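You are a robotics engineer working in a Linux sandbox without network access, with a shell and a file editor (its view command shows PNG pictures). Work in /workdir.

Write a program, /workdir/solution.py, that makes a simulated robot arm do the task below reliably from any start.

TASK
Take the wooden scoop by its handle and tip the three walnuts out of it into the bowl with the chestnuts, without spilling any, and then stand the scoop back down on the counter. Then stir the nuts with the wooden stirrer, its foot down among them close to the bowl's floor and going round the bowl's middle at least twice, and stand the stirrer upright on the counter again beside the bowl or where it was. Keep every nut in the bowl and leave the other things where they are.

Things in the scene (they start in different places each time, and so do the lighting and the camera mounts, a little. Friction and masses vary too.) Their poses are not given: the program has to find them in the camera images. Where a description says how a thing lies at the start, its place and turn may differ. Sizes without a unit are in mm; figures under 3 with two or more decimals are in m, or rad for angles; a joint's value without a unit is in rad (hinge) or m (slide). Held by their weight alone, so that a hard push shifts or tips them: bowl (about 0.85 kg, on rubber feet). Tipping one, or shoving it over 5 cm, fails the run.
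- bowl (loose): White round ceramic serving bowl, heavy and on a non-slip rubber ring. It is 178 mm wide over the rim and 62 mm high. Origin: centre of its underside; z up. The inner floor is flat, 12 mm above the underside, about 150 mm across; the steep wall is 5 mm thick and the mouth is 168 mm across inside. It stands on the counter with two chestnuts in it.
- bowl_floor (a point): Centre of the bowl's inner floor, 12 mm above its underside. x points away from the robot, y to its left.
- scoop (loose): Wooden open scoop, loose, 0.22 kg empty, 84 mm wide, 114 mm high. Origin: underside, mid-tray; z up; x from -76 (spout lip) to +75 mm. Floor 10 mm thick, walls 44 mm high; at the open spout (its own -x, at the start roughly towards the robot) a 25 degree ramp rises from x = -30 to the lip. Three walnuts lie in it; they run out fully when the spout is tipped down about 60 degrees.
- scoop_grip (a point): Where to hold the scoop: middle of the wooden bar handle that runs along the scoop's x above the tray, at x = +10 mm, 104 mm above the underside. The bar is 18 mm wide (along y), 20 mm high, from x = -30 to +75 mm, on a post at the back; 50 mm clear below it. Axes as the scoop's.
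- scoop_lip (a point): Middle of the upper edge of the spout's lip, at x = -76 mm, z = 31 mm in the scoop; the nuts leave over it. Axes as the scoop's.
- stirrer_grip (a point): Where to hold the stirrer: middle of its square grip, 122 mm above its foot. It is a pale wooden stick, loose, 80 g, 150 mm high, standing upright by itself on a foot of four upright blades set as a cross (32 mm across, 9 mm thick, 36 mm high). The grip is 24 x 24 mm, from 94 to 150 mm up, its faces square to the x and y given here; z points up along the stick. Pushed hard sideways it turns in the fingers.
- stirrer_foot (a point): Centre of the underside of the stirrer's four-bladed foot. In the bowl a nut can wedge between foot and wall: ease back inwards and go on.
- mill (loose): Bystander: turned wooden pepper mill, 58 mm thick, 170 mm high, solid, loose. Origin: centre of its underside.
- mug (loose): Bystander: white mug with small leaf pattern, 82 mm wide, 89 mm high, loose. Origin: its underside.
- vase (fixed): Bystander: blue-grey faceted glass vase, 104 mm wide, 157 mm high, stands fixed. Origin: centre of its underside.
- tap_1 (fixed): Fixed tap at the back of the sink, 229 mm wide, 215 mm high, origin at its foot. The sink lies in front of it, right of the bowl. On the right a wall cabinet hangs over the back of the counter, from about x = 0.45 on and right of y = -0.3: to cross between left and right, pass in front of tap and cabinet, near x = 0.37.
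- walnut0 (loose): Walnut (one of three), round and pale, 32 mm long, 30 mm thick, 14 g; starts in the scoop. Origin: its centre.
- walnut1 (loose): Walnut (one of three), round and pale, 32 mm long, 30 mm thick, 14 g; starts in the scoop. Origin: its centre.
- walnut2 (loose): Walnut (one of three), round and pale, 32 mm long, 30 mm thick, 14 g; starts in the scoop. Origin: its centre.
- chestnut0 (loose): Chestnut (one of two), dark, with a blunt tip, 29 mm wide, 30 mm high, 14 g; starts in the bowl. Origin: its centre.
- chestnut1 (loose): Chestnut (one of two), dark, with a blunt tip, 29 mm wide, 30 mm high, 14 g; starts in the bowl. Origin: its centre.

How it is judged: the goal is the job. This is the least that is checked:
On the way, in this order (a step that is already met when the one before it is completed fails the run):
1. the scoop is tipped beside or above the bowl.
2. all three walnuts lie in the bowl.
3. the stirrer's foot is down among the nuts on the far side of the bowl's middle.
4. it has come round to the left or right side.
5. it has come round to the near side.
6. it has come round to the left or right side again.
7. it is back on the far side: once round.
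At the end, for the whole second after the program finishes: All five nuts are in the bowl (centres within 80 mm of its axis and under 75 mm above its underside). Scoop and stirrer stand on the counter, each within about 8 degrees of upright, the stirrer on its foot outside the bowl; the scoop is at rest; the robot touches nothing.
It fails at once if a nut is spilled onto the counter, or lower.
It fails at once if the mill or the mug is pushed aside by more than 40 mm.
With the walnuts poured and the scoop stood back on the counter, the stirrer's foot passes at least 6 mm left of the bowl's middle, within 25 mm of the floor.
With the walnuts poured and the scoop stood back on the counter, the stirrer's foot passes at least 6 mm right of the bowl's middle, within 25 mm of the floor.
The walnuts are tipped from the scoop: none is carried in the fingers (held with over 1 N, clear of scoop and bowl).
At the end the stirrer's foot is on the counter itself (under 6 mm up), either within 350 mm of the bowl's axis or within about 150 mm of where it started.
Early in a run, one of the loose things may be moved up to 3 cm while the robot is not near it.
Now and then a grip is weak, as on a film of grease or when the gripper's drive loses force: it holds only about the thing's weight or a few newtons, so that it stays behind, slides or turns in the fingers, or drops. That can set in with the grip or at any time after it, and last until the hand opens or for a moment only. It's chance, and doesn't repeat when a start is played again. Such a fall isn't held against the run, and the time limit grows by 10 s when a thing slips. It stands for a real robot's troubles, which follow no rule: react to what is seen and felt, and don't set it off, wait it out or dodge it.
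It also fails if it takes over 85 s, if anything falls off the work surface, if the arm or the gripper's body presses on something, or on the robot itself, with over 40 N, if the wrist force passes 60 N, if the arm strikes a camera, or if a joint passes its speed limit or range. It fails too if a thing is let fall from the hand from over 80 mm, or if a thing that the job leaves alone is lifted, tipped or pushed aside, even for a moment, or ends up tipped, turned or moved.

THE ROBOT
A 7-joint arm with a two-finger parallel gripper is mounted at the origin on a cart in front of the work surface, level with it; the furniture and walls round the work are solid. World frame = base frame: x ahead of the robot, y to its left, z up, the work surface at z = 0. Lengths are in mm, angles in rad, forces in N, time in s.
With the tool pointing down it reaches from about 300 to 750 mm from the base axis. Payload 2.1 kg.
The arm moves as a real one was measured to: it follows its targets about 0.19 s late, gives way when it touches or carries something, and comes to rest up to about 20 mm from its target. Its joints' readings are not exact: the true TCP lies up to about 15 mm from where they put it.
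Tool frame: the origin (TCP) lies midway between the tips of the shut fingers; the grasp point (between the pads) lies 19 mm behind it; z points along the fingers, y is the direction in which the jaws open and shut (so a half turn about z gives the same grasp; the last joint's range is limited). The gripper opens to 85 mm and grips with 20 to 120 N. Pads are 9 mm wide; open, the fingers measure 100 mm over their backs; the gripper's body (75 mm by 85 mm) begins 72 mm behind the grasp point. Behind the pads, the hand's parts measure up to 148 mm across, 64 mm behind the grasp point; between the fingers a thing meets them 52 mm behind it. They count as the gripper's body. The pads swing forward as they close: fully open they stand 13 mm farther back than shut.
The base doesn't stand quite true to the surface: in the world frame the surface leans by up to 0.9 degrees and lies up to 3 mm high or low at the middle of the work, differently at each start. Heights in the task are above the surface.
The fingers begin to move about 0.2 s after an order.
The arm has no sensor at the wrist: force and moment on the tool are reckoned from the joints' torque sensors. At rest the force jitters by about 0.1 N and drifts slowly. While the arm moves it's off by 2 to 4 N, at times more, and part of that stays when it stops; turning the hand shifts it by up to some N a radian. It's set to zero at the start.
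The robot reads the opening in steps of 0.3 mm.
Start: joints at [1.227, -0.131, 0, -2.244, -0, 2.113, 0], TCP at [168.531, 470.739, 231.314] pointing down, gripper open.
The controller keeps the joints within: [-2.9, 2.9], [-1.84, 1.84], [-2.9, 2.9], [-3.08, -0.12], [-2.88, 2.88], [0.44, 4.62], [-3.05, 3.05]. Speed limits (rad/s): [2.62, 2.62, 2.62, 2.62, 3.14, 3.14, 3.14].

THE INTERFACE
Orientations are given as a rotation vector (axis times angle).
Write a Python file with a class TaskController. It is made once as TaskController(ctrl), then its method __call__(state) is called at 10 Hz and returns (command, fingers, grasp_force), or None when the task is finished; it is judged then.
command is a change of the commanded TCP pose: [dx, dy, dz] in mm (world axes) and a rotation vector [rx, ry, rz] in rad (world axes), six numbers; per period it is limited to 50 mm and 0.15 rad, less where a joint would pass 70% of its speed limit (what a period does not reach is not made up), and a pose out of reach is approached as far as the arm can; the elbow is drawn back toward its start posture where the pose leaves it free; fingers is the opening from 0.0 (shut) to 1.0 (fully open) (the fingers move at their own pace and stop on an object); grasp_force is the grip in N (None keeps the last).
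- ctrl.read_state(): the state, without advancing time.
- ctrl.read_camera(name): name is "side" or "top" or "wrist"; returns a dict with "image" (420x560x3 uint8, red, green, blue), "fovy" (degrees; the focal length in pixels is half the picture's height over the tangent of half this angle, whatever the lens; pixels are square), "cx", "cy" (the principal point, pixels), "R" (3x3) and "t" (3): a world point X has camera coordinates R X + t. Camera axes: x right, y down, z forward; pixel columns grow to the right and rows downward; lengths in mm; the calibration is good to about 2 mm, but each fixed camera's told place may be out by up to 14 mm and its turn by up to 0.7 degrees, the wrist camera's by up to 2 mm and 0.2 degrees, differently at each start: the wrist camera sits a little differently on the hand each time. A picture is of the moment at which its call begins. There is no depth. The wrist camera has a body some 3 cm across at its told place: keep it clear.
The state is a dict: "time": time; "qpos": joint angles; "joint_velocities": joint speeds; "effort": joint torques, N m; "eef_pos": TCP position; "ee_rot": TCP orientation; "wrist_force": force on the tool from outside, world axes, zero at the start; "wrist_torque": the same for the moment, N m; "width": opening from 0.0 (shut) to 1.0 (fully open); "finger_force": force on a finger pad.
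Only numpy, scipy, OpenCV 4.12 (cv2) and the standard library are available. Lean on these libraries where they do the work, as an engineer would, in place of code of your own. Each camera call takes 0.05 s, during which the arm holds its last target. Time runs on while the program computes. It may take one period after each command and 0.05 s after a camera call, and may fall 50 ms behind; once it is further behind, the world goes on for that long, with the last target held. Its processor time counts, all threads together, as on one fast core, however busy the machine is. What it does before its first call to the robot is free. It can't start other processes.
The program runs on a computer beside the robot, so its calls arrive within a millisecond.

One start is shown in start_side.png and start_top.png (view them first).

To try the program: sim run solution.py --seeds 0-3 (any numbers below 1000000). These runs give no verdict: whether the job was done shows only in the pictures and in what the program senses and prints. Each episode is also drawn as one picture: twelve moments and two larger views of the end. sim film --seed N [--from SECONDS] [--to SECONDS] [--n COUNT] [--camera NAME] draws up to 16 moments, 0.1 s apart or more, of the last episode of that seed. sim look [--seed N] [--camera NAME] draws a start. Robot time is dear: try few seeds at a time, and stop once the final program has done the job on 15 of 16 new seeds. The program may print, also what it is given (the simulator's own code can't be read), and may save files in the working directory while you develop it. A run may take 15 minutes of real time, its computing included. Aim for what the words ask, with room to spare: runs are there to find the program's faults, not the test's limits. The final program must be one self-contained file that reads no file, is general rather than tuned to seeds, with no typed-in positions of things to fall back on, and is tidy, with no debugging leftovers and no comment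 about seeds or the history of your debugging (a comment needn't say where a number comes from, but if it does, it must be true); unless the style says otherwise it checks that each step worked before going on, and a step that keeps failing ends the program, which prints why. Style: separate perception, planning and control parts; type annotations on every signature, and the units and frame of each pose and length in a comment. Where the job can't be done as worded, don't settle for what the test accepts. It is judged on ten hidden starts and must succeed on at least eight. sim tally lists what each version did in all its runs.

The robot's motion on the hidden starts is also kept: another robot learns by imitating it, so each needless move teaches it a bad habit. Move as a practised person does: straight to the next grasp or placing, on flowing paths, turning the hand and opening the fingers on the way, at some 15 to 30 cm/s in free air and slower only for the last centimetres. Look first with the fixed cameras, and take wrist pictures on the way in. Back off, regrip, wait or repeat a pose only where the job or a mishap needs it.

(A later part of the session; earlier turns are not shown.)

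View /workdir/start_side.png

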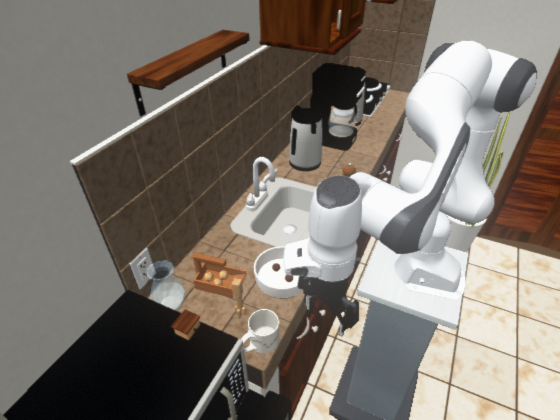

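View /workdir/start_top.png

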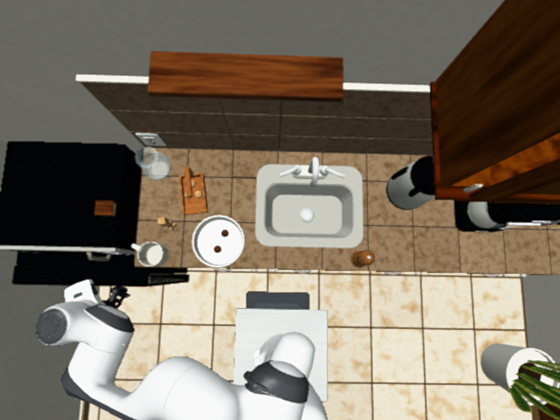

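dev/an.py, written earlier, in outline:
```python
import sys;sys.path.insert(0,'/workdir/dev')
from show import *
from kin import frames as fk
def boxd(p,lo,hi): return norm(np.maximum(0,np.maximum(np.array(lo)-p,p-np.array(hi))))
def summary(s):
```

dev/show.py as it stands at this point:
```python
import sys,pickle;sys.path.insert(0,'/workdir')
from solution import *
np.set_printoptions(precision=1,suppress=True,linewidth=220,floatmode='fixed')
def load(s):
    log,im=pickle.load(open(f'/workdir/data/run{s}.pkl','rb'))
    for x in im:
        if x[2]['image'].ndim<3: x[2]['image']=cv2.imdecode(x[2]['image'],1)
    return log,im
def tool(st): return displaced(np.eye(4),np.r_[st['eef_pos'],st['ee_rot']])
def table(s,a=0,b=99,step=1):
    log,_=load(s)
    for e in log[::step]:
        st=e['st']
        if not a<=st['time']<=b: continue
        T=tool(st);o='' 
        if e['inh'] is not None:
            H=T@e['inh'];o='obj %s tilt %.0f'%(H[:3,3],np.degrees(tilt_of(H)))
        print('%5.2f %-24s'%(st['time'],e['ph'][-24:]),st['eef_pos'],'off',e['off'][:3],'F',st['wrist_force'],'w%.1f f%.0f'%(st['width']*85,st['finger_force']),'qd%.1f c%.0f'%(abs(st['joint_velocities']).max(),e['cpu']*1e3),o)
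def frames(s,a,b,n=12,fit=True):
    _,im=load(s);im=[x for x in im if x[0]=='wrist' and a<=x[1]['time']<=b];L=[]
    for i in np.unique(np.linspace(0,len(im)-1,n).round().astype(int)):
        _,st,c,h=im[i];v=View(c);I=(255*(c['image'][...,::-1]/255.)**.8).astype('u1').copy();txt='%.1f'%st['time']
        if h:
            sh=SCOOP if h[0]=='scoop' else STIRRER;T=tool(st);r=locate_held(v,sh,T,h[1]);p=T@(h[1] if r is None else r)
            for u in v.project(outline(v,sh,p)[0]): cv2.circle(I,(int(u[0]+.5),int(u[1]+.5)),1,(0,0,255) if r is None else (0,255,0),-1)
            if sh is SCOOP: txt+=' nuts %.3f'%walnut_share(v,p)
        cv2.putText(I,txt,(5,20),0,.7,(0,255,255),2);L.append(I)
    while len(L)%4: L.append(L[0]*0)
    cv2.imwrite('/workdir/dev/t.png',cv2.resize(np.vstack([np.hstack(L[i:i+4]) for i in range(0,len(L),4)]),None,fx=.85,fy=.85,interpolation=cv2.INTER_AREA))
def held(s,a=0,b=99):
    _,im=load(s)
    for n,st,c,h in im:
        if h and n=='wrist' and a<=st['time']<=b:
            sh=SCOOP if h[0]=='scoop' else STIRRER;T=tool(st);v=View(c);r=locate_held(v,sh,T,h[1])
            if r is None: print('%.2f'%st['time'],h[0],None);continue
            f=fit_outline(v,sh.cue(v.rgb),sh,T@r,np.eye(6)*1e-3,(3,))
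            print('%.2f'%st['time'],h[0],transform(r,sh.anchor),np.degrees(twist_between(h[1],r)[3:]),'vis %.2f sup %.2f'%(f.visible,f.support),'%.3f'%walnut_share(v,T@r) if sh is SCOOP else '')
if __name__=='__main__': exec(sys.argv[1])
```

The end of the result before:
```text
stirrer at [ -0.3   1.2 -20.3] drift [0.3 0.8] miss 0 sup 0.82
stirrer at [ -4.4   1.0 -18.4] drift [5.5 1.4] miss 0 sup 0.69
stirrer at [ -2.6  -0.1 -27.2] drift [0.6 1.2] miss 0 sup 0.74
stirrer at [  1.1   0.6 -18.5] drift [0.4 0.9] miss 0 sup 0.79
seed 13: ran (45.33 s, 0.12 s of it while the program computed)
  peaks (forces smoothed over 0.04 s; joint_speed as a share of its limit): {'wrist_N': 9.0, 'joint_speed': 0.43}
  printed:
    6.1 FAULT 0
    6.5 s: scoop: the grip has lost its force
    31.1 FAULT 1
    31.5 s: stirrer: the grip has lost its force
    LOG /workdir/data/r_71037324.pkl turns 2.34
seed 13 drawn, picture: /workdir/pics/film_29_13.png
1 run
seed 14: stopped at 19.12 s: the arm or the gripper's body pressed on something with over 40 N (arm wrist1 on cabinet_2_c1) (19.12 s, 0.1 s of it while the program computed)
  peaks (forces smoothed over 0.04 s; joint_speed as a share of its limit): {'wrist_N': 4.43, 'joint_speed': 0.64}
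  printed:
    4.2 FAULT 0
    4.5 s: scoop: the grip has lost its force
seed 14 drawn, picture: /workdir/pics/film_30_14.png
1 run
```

```bash
cd /workdir; sim film --seed 14 --from 17.6 --to 19.1 --n 8 --camera top; sim look --seed 14 --camera top
```

View /workdir/pics/film_30_14.png

```text
picture: /workdir/pics/part_1_14.png
picture: /workdir/pics/look_6.png
```

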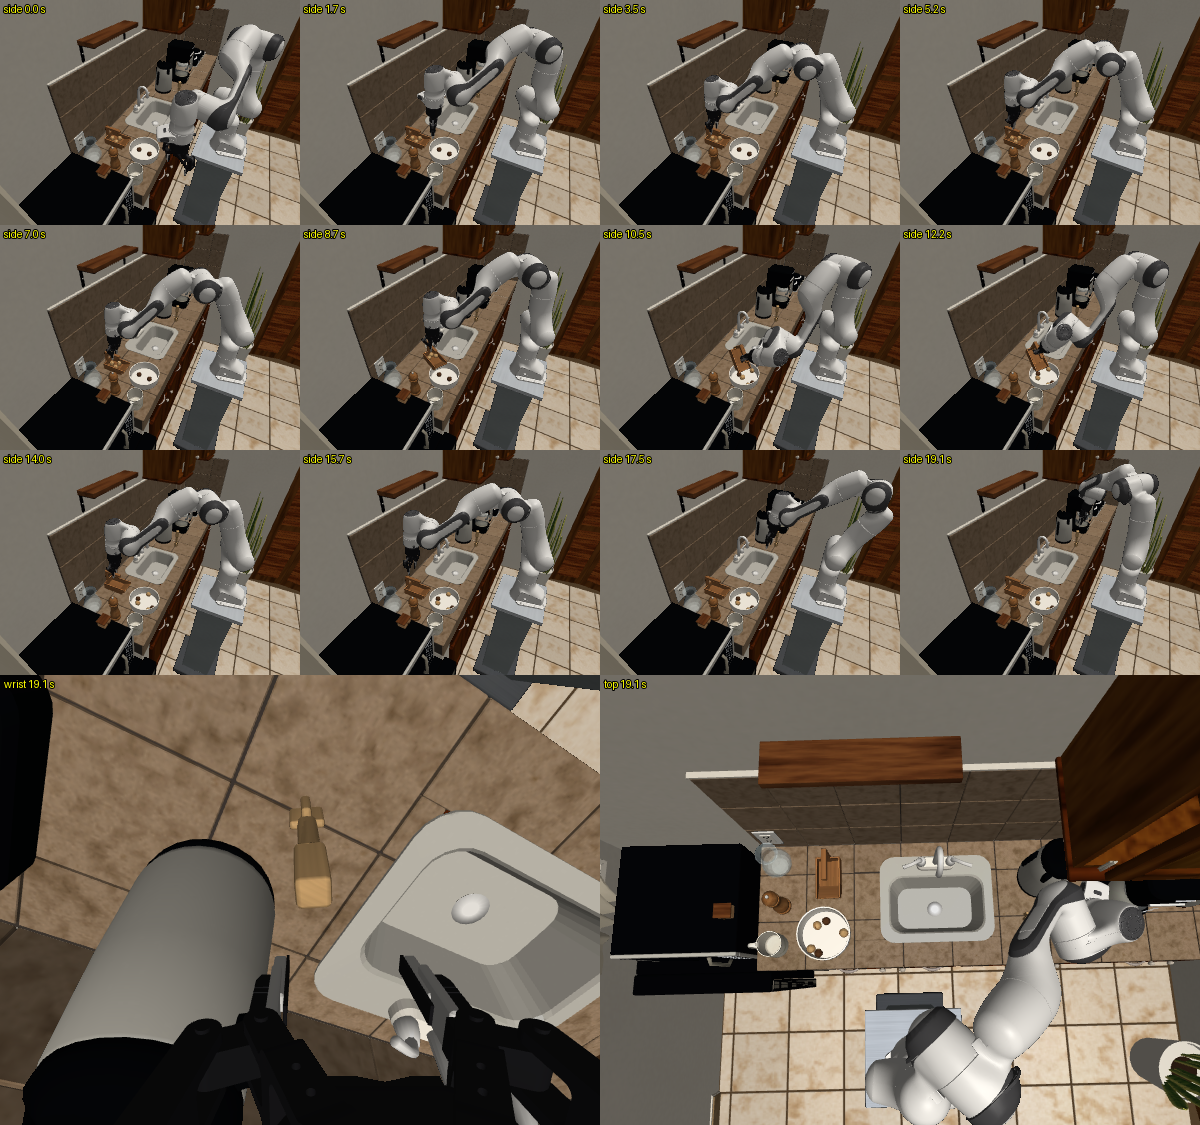

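```bash
cd /workdir; cat > dev/m9.py <<'E'
import sys;sys.path.insert(0,'/workdir/dev')
from an import *
from dataclasses import replace
q0=np.array([1.227,-.131,0,-2.244,0,2.113,0])
def ik(q,T,k):
    for _ in range(40):
        F=fk(q,298.4);E=F[-1]
        J=np.array([np.r_[np.cross(f[:3,2],E[:3,3]-f[:3,3])/1000,f[:3,2]] for f in F[:7]]).T
        e=twist_between(E,T)/np.repeat([1000,1],3);Ji=np.linalg.pinv(J);dq=Ji@e+k*(np.eye(7)-Ji@J)@(q0-q)
        q=q+dq*min(1,.2/abs(dq).max())
    return q
A=np.linspace(0,6.28,20)
def body(q):
    F=fk(q,298.4)
    return [transform(F[4],np.concatenate([np.c_[50*np.cos(A),A*0+y,50*np.sin(A)] for y in(-50,0,40,90,130)])),
     transform(F[6],np.concatenate([np.c_[48*np.cos(A),48*np.sin(A),A*0+z] for z in(-85,-40,0,50,100)])),
     transform(F[6],box((20,86),(20,86),(50,107)))]
def cl(q,lo=(445,-999,495),hi=(999,-335,1500)):
    d=[]
    for P in body(q):
        o=np.maximum(np.array(lo)-P,P-np.array(hi));d.append(np.where(o.max(1)>0,np.linalg.norm(np.maximum(o,0),axis=1),o.max(1)).min())
    return d
if __name__=='__main__':
  for s in (7,10,13):
    log,_=load(s);print(s,np.min([cl(e['st']['qpos']) for e in log],0))
  log,_=load(7);qs=min(log,key=lambda e:e['st']['eef_pos'][1])['st']['qpos']
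  print('seed1',cl(ik(qs,at_height(replace(STIRRER_HOLD,lean=.22).tool_pose(make_pose([441,-396,0],.42)),205),0)))
  Y=(-1.6,-1.3,-1,-.7,-.4,-.1,.2,.5);print(Y)
  for lean in (.28,.4,.5):
    for xy in ((455,-340),(455,-400),(400,-430)):
        o=[]
        for yaw in Y:
            T=at_height(replace(STIRRER_HOLD,lean=lean).tool_pose(make_pose([*xy,0],yaw)),215)
            d=np.min([cl(ik(qs,T,k)) for k in(0,.05)],0);o.append('%4.0f(%d)'%(min(d),np.argmin(d)))
        print(lean,xy,*o)
E
python3 dev/m9.py; OMP_NUM_THREADS=1 python3 dev/show.py "table(13,5.8,13);table(13,30.8,36)"
```

```text
7 [55.7 42.0 22.8]
10 [86.2 61.9 30.8]
13 [ 98.9 116.5  68.0]
seed1 [np.float64(4.697578041549605), np.float64(12.865295827308557), np.float64(28.819326001322736)]
(-1.6, -1.3, -1, -0.7, -0.4, -0.1, 0.2, 0.5)
0.28 (455, -340)   20(2)   18(2)   18(2)   18(2)   18(2)   18(2)   18(2)   12(1)
0.28 (455, -400)  -21(1)  -17(1)  -13(1)    2(1)   15(1)   18(2)    5(0)  -12(0)
0.28 (400, -430)   -5(1)   18(1)   39(1)   47(2)   39(2)   25(0)   16(0)    7(0)
0.4 (455, -340)   21(2)   21(2)   22(2)   21(2)   19(2)   18(2)   18(2)   18(2)
0.4 (455, -400)   -0(1)    4(1)   13(1)   21(2)   19(2)   18(2)   -4(0)  -20(0)
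0.4 (400, -430)    2(1)   29(1)   57(1)   68(2)   62(0)   43(0)   36(0)   22(2)
0.5 (455, -340)   38(2)   36(2)   35(2)   36(2)   36(2)   34(2)   22(2)   10(0)
0.5 (455, -400)   23(2)   28(1)   33(2)   36(2)   36(2)   30(0)    4(0)   -6(0)
0.5 (400, -430)   13(1)   43(1)   74(1)   87(2)   68(0)   55(0)   51(0)   40(2)
 5.86 pour/carry/travel        [476.8 246.8 170.9] off [-5.4 -0.6  7.5] F [ 3.0  3.6 -2.6] w14.6 f98 qd0.6 c0 obj [481.2 243.3  85.8] tilt 12
 5.96 pour/carry/travel        [473.0 249.1 171.8] off [-5.2 -0.5  7.7] F [ 2.2  3.9 -2.5] w14.6 f98 qd0.8 c25 obj [480.7 243.6  87.1] tilt 15
 6.11 pour/carry/travel        [467.7 252.5 173.1] off [-5.1 -0.5  7.9] F [ 1.8  4.1 -2.7] w14.6 f98 qd0.6 c1 obj [481.0 243.9  89.4] tilt 19
 6.21 pour/carry/travel        [464.6 255.5 173.7] off [-4.9 -0.7  8.2] F [ 2.4  4.4 -1.3] w14.6 f98 qd0.8 c27 obj [481.3 245.4  90.7] tilt 21
 6.36 pour/carry/travel        [459.7 261.8 173.3] off [-4.8 -1.0  8.5] F [ 2.2  3.7 -2.3] w17.7 f10 qd0.6 c0 obj [481.9 249.8  91.9] tilt 25
 6.46 eturn_scoop/carry/travel [456.1 264.7 172.6] off [-4.6 -1.5  9.0] F [ 3.1  3.4 -1.8] w17.7 f5 qd0.8 c31 obj [475.4 254.9  89.8] tilt 24
 6.61 eturn_scoop/carry/travel [448.6 267.3 172.5] off [-4.3 -1.7  9.3] F [ 1.1  3.5 -4.3] w17.7 f5 qd0.3 c0 obj [472.7 254.5  91.4] tilt 28
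 6.71 eturn_scoop/carry/travel [444.1 269.1 170.5] off [-3.6 -2.1  9.8] F [ 0.7  4.7 -4.7] w17.7 f5 qd0.4 c94 obj [446.3 269.8  82.0] tilt 14
 6.92 eturn_scoop/carry/travel [456.4 255.0 174.3] off [-2.4 -1.6 10.1] F [ 2.9  2.4 -2.8] w17.7 f5 qd0.4 c23 obj [451.3 259.3  85.7] tilt 8
 7.08 eturn_scoop/carry/travel [464.6 248.6 177.2] off [-1.1 -0.7 10.2] F [ 4.4  2.3 -2.4] w17.7 f5 qd0.2 c1 obj [457.7 254.3  88.9] tilt 7
 7.17 eturn_scoop/carry/travel [467.9 246.4 178.7] off [-0.2  0.5  9.9] F [ 4.4  1.9 -2.7] w17.7 f5 qd0.1 c25 obj [460.8 252.4  90.2] tilt 7
 7.33 eturn_scoop/carry/travel [473.7 246.5 182.2] off [0.1 0.8 9.7] F [ 3.1  2.7 -2.7] w17.7 f5 qd0.3 c0 obj [469.6 250.5  93.5] tilt 9
 7.42 eturn_scoop/carry/travel [475.1 247.4 182.3] off [1.1 1.1 9.1] F [ 2.8  3.2 -2.9] w17.7 f5 qd0.1 c20 obj [472.3 250.7  93.6] tilt 10
 7.58 eturn_scoop/carry/travel [479.0 247.3 180.7] off [1.7 1.2 8.9] F [ 2.3  2.2 -2.9] w17.7 f5 qd0.1 c0 obj [476.2 250.7  92.1] tilt 10
 7.67 eturn_scoop/carry/travel [485.8 249.7 180.0] off [2.5 1.4 8.6] F [ 1.1  2.8 -2.5] w17.7 f5 qd0.6 c25 obj [481.3 254.3  91.4] tilt 9
 7.83 eturn_scoop/carry/travel [508.6 257.6 182.1] off [2.9 1.6 8.5] F [ 2.2  3.6 -2.5] w17.7 f5 qd0.6 c2 obj [500.6 264.4  93.9] tilt 6
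 7.92 eturn_scoop/carry/travel [526.1 263.6 182.6] off [3.4 1.9 8.0] F [ 1.6  2.0 -2.9] w17.7 f5 qd0.7 c23 obj [516.0 271.5  94.9] tilt 5
 8.07 op/put_down/carry/travel [554.7 277.6 182.1] off [3.7 2.1 7.8] F [ 2.5  2.3 -1.8] w17.7 f5 qd0.7 c0 obj [541.8 287.2  94.9] tilt 3
 8.18 op/put_down/carry/travel [571.5 286.7 179.9] off [4.3 2.5 7.5] F [ 2.0  2.4 -1.9] w17.7 f5 qd0.6 c20 obj [557.6 297.1  93.0] tilt 2
 8.32 op/put_down/carry/travel [591.7 299.0 174.0] off [4.7 2.9 7.2] F [ 4.4  4.0 -2.0] w17.7 f5 qd0.4 c0 obj [577.2 309.8  87.2] tilt 2
 8.43 op/put_down/carry/travel [598.6 303.1 166.7] off [5.2 3.2 7.0] F [ 4.9  3.1 -2.0] w17.7 f5 qd0.3 c16 obj [583.7 313.7  80.0] tilt 1
 8.57 op/put_down/carry/travel [601.2 305.0 149.3] off [5.5 3.4 6.9] F [ 3.8  3.2 -2.2] w17.7 f5 qd0.2 c0 obj [585.2 315.3  62.7] tilt 1
 8.68 op/return_scoop/put_down [601.5 305.3 136.6] off [5.8 3.6 6.9] F [ 3.1  1.9 -2.5] w17.7 f5 qd0.2 c18 obj [584.8 315.4  50.2] tilt 0
 8.82 op/return_scoop/put_down [602.3 305.3 117.8] off [6.0 3.8 7.0] F [ 2.6  2.0 -2.7] w17.7 f5 qd0.2 c0 obj [584.7 315.4  31.5] tilt 0
 8.93 op/return_scoop/put_down [602.3 305.3 108.0] off [6.4 4.1 7.4] F [ 2.6  2.6 -3.2] w17.7 f5 qd0.2 c18 obj [584.2 315.3  21.8] tilt 1
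 9.07 op/return_scoop/put_down [602.2 305.7  98.6] off [6.4 4.1 7.4] F [ 3.2  3.1 -3.0] w17.7 f5 qd0.1 c0 obj [583.8 315.7  12.4] tilt 1
 9.18 op/return_scoop/put_down [602.2 306.2  95.7] off [6.4 4.1 7.4] F [ 2.9  2.8 -2.8] w17.7 f5 qd0.1 c0 obj [583.9 316.1   9.5] tilt 1
 9.28 op/return_scoop/put_down [602.9 306.8  94.9] off [6.4 4.1 7.4] F [ 2.3  2.4 -1.0] w17.7 f6 qd0.1 c1 obj [584.9 316.8   8.6] tilt 1
 9.38 op/return_scoop/put_down [603.5 307.3  94.5] off [6.4 4.1 7.4] F [ 2.1  2.3 -0.8] w17.7 f6 qd0.1 c0 obj [585.9 317.2   8.1] tilt 0
 9.47 t_down/let_go/wait_until [604.4 307.7  94.1] off [6.4 4.1 7.4] F [1.2 2.1 1.9] w17.7 f6 qd0.1 c1 
 9.57 t_down/let_go/wait_until [605.0 307.9  94.2] off [6.4 4.1 7.4] F [1.6 2.1 1.2] w17.7 f6 qd0.1 c0 
 9.68 t_down/let_go/wait_until [605.1 307.9  94.3] off [6.4 4.1 7.4] F [ 2.6  2.4 -2.5] w17.7 f5 qd0.0 c0 
 9.78 take/travel              [606.0 308.0  95.3] off [6.0 4.0 6.8] F [ 2.8  2.2 -0.3] w31.0 f0 qd0.0 c21 
 9.93 take/travel              [607.6 308.1  96.8] off [5.4 3.8 6.1] F [ 3.3  2.3 -0.1] w51.6 f0 qd0.0 c0 
10.03 take/travel              [608.8 308.7  98.2] off [4.6 3.4 6.0] F [ 2.6  2.1 -0.5] w51.9 f0 qd0.0 c21 
10.18 take/travel              [610.6 313.5 103.2] off [4.1 3.0 6.2] F [ 2.1  3.1 -0.6] w51.9 f0 qd0.4 c0 
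10.28 take/travel              [608.1 315.0 107.0] off [3.9 2.5 6.6] F [ 1.8  3.6 -0.9] w51.9 f0 qd1.0 c21 
10.43 take/travel              [604.9 314.2 115.8] off [3.8 2.4 6.7] F [2.3 2.2 0.7] w51.9 f0 qd0.8 c0 
10.53 take/travel              [605.4 310.4 121.4] off [3.1 2.7 5.9] F [3.2 1.7 0.5] w51.9 f0 qd0.7 c21 
10.68 take/travel              [605.7 306.4 122.4] off [2.3 3.3 4.7] F [4.1 0.6 0.8] w51.9 f0 qd0.2 c0 
10.78 take/settle/wait_until   [605.2 306.3 117.4] off [1.2 4.2 2.9] F [ 4.0  1.7 -0.0] w51.9 f0 qd0.1 c1 
10.88 take/settle/wait_until   [602.0 307.4 108.7] off [0.7 4.8 1.8] F [4.3 2.5 0.0] w51.9 f0 qd0.1 c0 
10.97 take/settle/wait_until   [598.9 308.5  99.9] off [0.8 5.2 1.0] F [4.5 3.3 0.3] w51.9 f0 qd0.1 c1 
11.07 take                     [597.6 309.2  93.8] off [0.8 5.2 1.0] F [ 3.5  3.0 -0.3] w51.9 f0 qd0.1 c0 
11.18 take                     [597.7 310.0  90.9] off [0.8 5.2 1.0] F [ 3.1  2.7 -0.2] w51.9 f0 qd0.1 c0 
11.28 take                     [598.3 310.8  90.4] off [0.8 5.2 1.0] F [3.0 3.1 0.0] w51.9 f0 qd0.0 c0 
11.38 take                     [598.9 311.5  91.1] off [0.8 5.2 1.0] F [ 3.1  2.9 -0.0] w38.6 f0 qd0.0 c0 
11.47 take                     [599.2 311.9  91.5] off [0.8 5.2 1.0] F [2.8 2.9 0.2] w23.7 f0 qd0.0 c0 
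11.57 pour/carry/travel        [599.8 312.4  92.1] off [0.7 4.8 1.1] F [ 2.9  2.7 -2.1] w14.6 f99 qd0.0 c17 obj [591.3 318.4   7.1] tilt 1
11.72 pour/carry/travel        [599.7 312.5  92.0] off [0.6 4.3 1.1] F [ 2.5  2.0 -0.3] w14.6 f99 qd0.0 c1 obj [591.2 318.5   7.0] tilt 1
11.82 pour/carry/travel        [599.9 312.7  92.3] off [0.4 3.9 2.0] F [ 2.6  2.2 -3.3] w14.6 f99 qd0.0 c16 obj [591.3 318.9   7.2] tilt 1
11.97 pour/carry/travel        [601.7 314.0  97.2] off [0.3 3.7 2.9] F [ 3.2  2.5 -4.3] w14.6 f99 qd0.2 c0 obj [593.0 320.2  12.2] tilt 1
12.07 pour/carry/travel        [603.5 314.4 107.0] off [-0.0  3.5  4.2] F [ 3.8  1.8 -5.5] w14.6 f99 qd0.3 c19 obj [594.6 320.5  22.0] tilt 0
12.22 pour/carry/travel        [604.4 314.3 134.0] off [-0.4  3.3  5.1] F [ 3.7  3.2 -2.1] w14.6 f99 qd0.3 c0 obj [595.7 320.4  49.0] tilt 0
12.32 pour/carry/travel        [602.0 313.1 151.4] off [-1.7  2.5  5.9] F [ 3.4  3.3 -1.7] w14.6 f99 qd0.3 c21 obj [593.5 319.3  66.4] tilt 1
12.47 pour/carry/travel        [589.6 306.4 166.5] off [-2.3  2.1  6.0] F [ 3.1  3.9 -1.0] w14.6 f99 qd0.5 c1 obj [581.2 312.8  81.5] tilt 1
12.57 pour/carry/travel        [574.7 297.3 168.3] off [-3.2  1.6  6.2] F [ 4.6  3.1 -2.3] w14.6 f99 qd0.7 c27 obj [565.3 303.1  83.3] tilt 0
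12.72 pour/carry/travel        [545.6 278.8 165.9] off [-3.7  1.4  6.3] F [ 2.7  2.9 -3.3] w14.6 f99 qd0.7 c0 obj [534.5 283.7  81.1] tilt 2
12.82 pour/carry/travel        [528.9 268.2 165.0] off [-4.3  1.0  6.6] F [ 2.9  1.4 -2.1] w14.6 f99 qd0.7 c28 obj [517.3 272.9  80.2] tilt 2
12.97 pour/carry/travel        [505.4 255.2 164.3] off [-4.8  0.7  6.8] F [ 2.1  2.5 -1.0] w14.6 f99 qd0.6 c0 obj [494.1 260.3  79.5] tilt 2
30.82 stir/circle              [410.9 339.0 122.3] off [2.8 3.2 1.3] F [ 2.5  0.6 -1.0] w21.8 f98 qd0.2 c1 obj [406.3 339.7  24.0] tilt 1
30.93 stir/circle              [404.7 342.0 121.9] off [2.8 3.2 1.3] F [ 3.8  1.6 -1.0] w21.8 f98 qd0.2 c17 obj [400.1 342.5  23.6] tilt 1
31.07 stir/circle              [393.9 339.3 121.9] off [2.8 3.2 1.3] F [ 2.9  1.4 -0.5] w21.8 f98 qd0.2 c0 obj [389.2 339.3  23.6] tilt 1
31.18 stir/circle              [387.2 333.8 122.3] off [2.8 3.2 1.3] F [ 2.8  2.5 -0.2] w21.8 f98 qd0.3 c20 obj [382.4 333.6  24.0] tilt 1
31.32 stir/circle              [378.5 321.4 122.6] off [2.8 3.2 1.3] F [ 2.2  1.2 -0.5] w24.4 f0 qd0.3 c0 obj [373.7 320.9  24.3] tilt 1
31.43 er/put_down/carry/travel [376.4 312.7 123.8] off [2.0 2.1 2.0] F [ 2.3  2.1 -0.4] w24.4 f0 qd0.3 c27 obj [371.8 312.1  25.5] tilt 1
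31.57 rescue_stirrer/put_down  [378.3 296.7 125.3] off [1.4 1.4 2.5] F [ 2.1  0.3 -0.7] w24.4 f0 qd0.2 c0 obj [374.2 296.0  27.0] tilt 1
31.68 rescue_stirrer/put_down  [379.8 293.3 126.6] off [0.6 1.2 2.9] F [3.4 0.5 0.7] w24.4 f0 qd0.0 c1 obj [376.0 292.7  28.3] tilt 1
31.77 rescue_stirrer/put_down  [378.1 297.0 127.2] off [-0.0  1.8  3.3] F [ 3.3  1.2 -0.2] w24.4 f0 qd0.1 c0 obj [374.6 296.6  28.9] tilt 0
31.88 rescue_stirrer/put_down  [376.4 300.5 127.5] off [0.1 2.2 3.3] F [2.7 1.2 1.1] w24.4 f1 qd0.1 c0 obj [373.0 300.3  29.2] tilt 0
31.98 rescue_stirrer/put_down  [376.6 302.1 127.4] off [0.8 2.9 2.7] F [3.0 0.9 3.6] w24.4 f1 qd0.1 c1 obj [373.5 302.0  29.0] tilt 0
32.08 rescue_stirrer/put_down  [378.0 302.4 126.5] off [1.3 3.5 1.6] F [3.0 0.8 2.2] w24.4 f0 qd0.2 c0 obj [375.4 302.3  28.1] tilt 0
32.17 t_down/let_go/wait_until [378.9 302.3 123.1] off [1.3 3.5 1.6] F [3.0 1.0 1.8] w24.4 f0 qd0.2 c0 
32.27 t_down/let_go/wait_until [379.2 302.5 118.3] off [1.3 3.5 1.6] F [3.7 1.1 2.8] w24.4 f1 qd0.1 c0 
32.38 t_down/let_go/wait_until [379.4 302.8 116.3] off [1.3 3.5 1.6] F [3.5 1.7 0.5] w24.4 f0 qd0.1 c0 
32.48 take/travel              [380.7 304.8 118.2] off [1.2 3.5 2.3] F [3.3 1.9 1.1] w38.0 f0 qd0.1 c26 
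32.62 take/travel              [381.3 307.2 119.9] off [1.0 3.2 2.7] F [3.4 1.9 0.6] w56.0 f0 qd0.1 c0 
32.73 take/travel              [381.9 308.9 121.3] off [0.7 2.5 3.5] F [3.0 2.3 0.8] w56.0 f0 qd0.1 c30 
32.88 take/travel              [383.2 311.1 128.1] off [0.4 1.9 4.2] F [3.3 2.3 0.9] w56.0 f0 qd0.2 c0 
32.98 take/travel              [383.8 310.9 134.4] off [-0.3  0.9  5.2] F [2.6 2.1 0.9] w56.0 f0 qd0.2 c30 
33.12 take/travel              [386.1 311.0 142.5] off [-1.2 -0.3  5.3] F [2.6 2.9 1.4] w56.0 f0 qd0.1 c0 
33.23 take/settle/wait_until   [385.6 310.1 142.3] off [-2.1 -1.5  4.7] F [3.0 2.9 1.1] w56.0 f0 qd0.1 c0 
33.33 take/settle/wait_until   [382.8 307.1 138.7] off [-2.5 -2.3  4.0] F [2.4 2.3 1.0] w56.0 f0 qd0.1 c0 
33.42 take/settle/wait_until   [379.9 303.3 134.3] off [-2.5 -2.5  2.8] F [2.0 1.4 0.2] w56.0 f0 qd0.1 c0 
33.52 take                     [377.9 300.3 130.8] off [-2.5 -2.5  2.8] F [ 1.7  1.6 -0.8] w56.0 f0 qd0.1 c0 
33.62 take                     [377.0 298.6 128.8] off [-2.5 -2.5  2.8] F [ 1.8  1.6 -0.8] w56.0 f0 qd0.1 c0 
33.73 take                     [376.9 298.1 128.1] off [-2.5 -2.5  2.8] F [ 1.7  1.9 -0.4] w56.0 f0 qd0.1 c0 
33.83 take                     [376.9 298.0 127.9] off [-2.5 -2.5  2.8] F [ 1.8  2.0 -0.2] w42.7 f0 qd0.0 c0 
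33.92 take                     [376.9 298.1 128.0] off [-2.5 -2.5  2.8] F [1.8 2.1 0.0] w27.9 f0 qd0.0 c1 
34.02 stir/circle              [377.1 298.2 128.2] off [-2.5 -2.5  2.8] F [0.9 1.4 2.5] w21.5 f98 qd0.1 c24 obj [374.9 298.8  21.2] tilt 0
34.17 stir/circle              [377.1 298.2 128.3] off [-2.5 -2.5  2.8] F [ 1.5  2.0 -0.4] w21.5 f98 qd0.0 c0 obj [374.9 298.8  21.3] tilt 0
34.27 stir/circle              [377.2 298.1 128.3] off [-2.5 -2.5  2.8] F [ 1.5  2.4 -0.9] w21.5 f98 qd0.1 c20 obj [375.0 298.8  21.3] tilt 0
34.42 stir/circle              [378.5 296.5 128.9] off [-2.5 -2.5  2.8] F [ 1.0  2.8 -0.8] w21.5 f98 qd0.1 c0 obj [376.2 297.4  21.9] tilt 0
34.52 stir/circle              [380.3 292.7 130.3] off [-2.5 -2.5  2.8] F [ 0.2  3.1 -1.3] w21.5 f98 qd0.2 c21 obj [378.1 293.6  23.3] tilt 0
34.67 stir/circle              [385.7 281.2 133.6] off [-2.5 -2.5  2.8] F [ 1.3  2.4 -0.5] w21.5 f98 qd0.2 c1 obj [383.8 281.9  26.6] tilt 1
34.77 stir/circle              [390.1 274.3 135.4] off [-2.5 -2.5  2.8] F [ 1.1  2.6 -1.5] w21.5 f98 qd0.2 c21 obj [388.3 274.8  28.4] tilt 1
34.92 stir/circle              [396.7 265.2 136.1] off [-2.5 -2.5  2.8] F [ 2.2  2.6 -1.2] w21.5 f98 qd0.1 c0 obj [394.9 265.5  29.1] tilt 1
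35.02 stir/circle              [401.2 262.3 137.5] off [-2.5 -2.5  2.8] F [ 1.5  2.6 -2.4] w21.5 f98 qd0.1 c21 obj [399.5 262.6  30.5] tilt 1
35.17 stir/circle              [411.9 265.0 141.1] off [-2.5 -2.5  2.8] F [ 2.0  2.1 -1.3] w21.5 f98 qd0.2 c0 obj [410.8 265.9  34.1] tilt 1
35.27 stir/circle              [418.7 269.8 142.0] off [-2.5 -2.5  2.8] F [ 1.0  2.3 -0.6] w21.5 f98 qd0.3 c20 obj [417.8 271.0  35.0] tilt 1
35.42 stir/circle              [429.6 279.2 141.7] off [-2.5 -2.5  2.8] F [ 2.5  1.7 -1.1] w21.5 f98 qd0.3 c2 obj [428.7 280.9  34.7] tilt 1
35.52 stir/circle              [434.4 285.9 140.5] off [-2.5 -2.5  2.8] F [2.0 2.3 0.1] w21.5 f98 qd0.3 c24 obj [433.2 287.6  33.4] tilt 1
35.67 stir/circle              [435.9 300.0 138.9] off [-2.5 -2.5  2.8] F [ 2.9  2.5 -0.4] w21.5 f98 qd0.2 c0 obj [434.3 301.6  31.9] tilt 1
35.77 stir/circle              [433.6 309.6 138.0] off [-2.5 -2.5  2.8] F [ 2.9  2.5 -0.6] w21.5 f98 qd0.2 c23 obj [431.6 311.3  31.0] tilt 1
35.92 stir/circle              [425.3 323.3 137.1] off [-2.5 -2.5  2.8] F [ 2.4  1.8 -0.8] w21.5 f98 qd0.2 c1 obj [422.8 325.1  30.1] tilt 1
```

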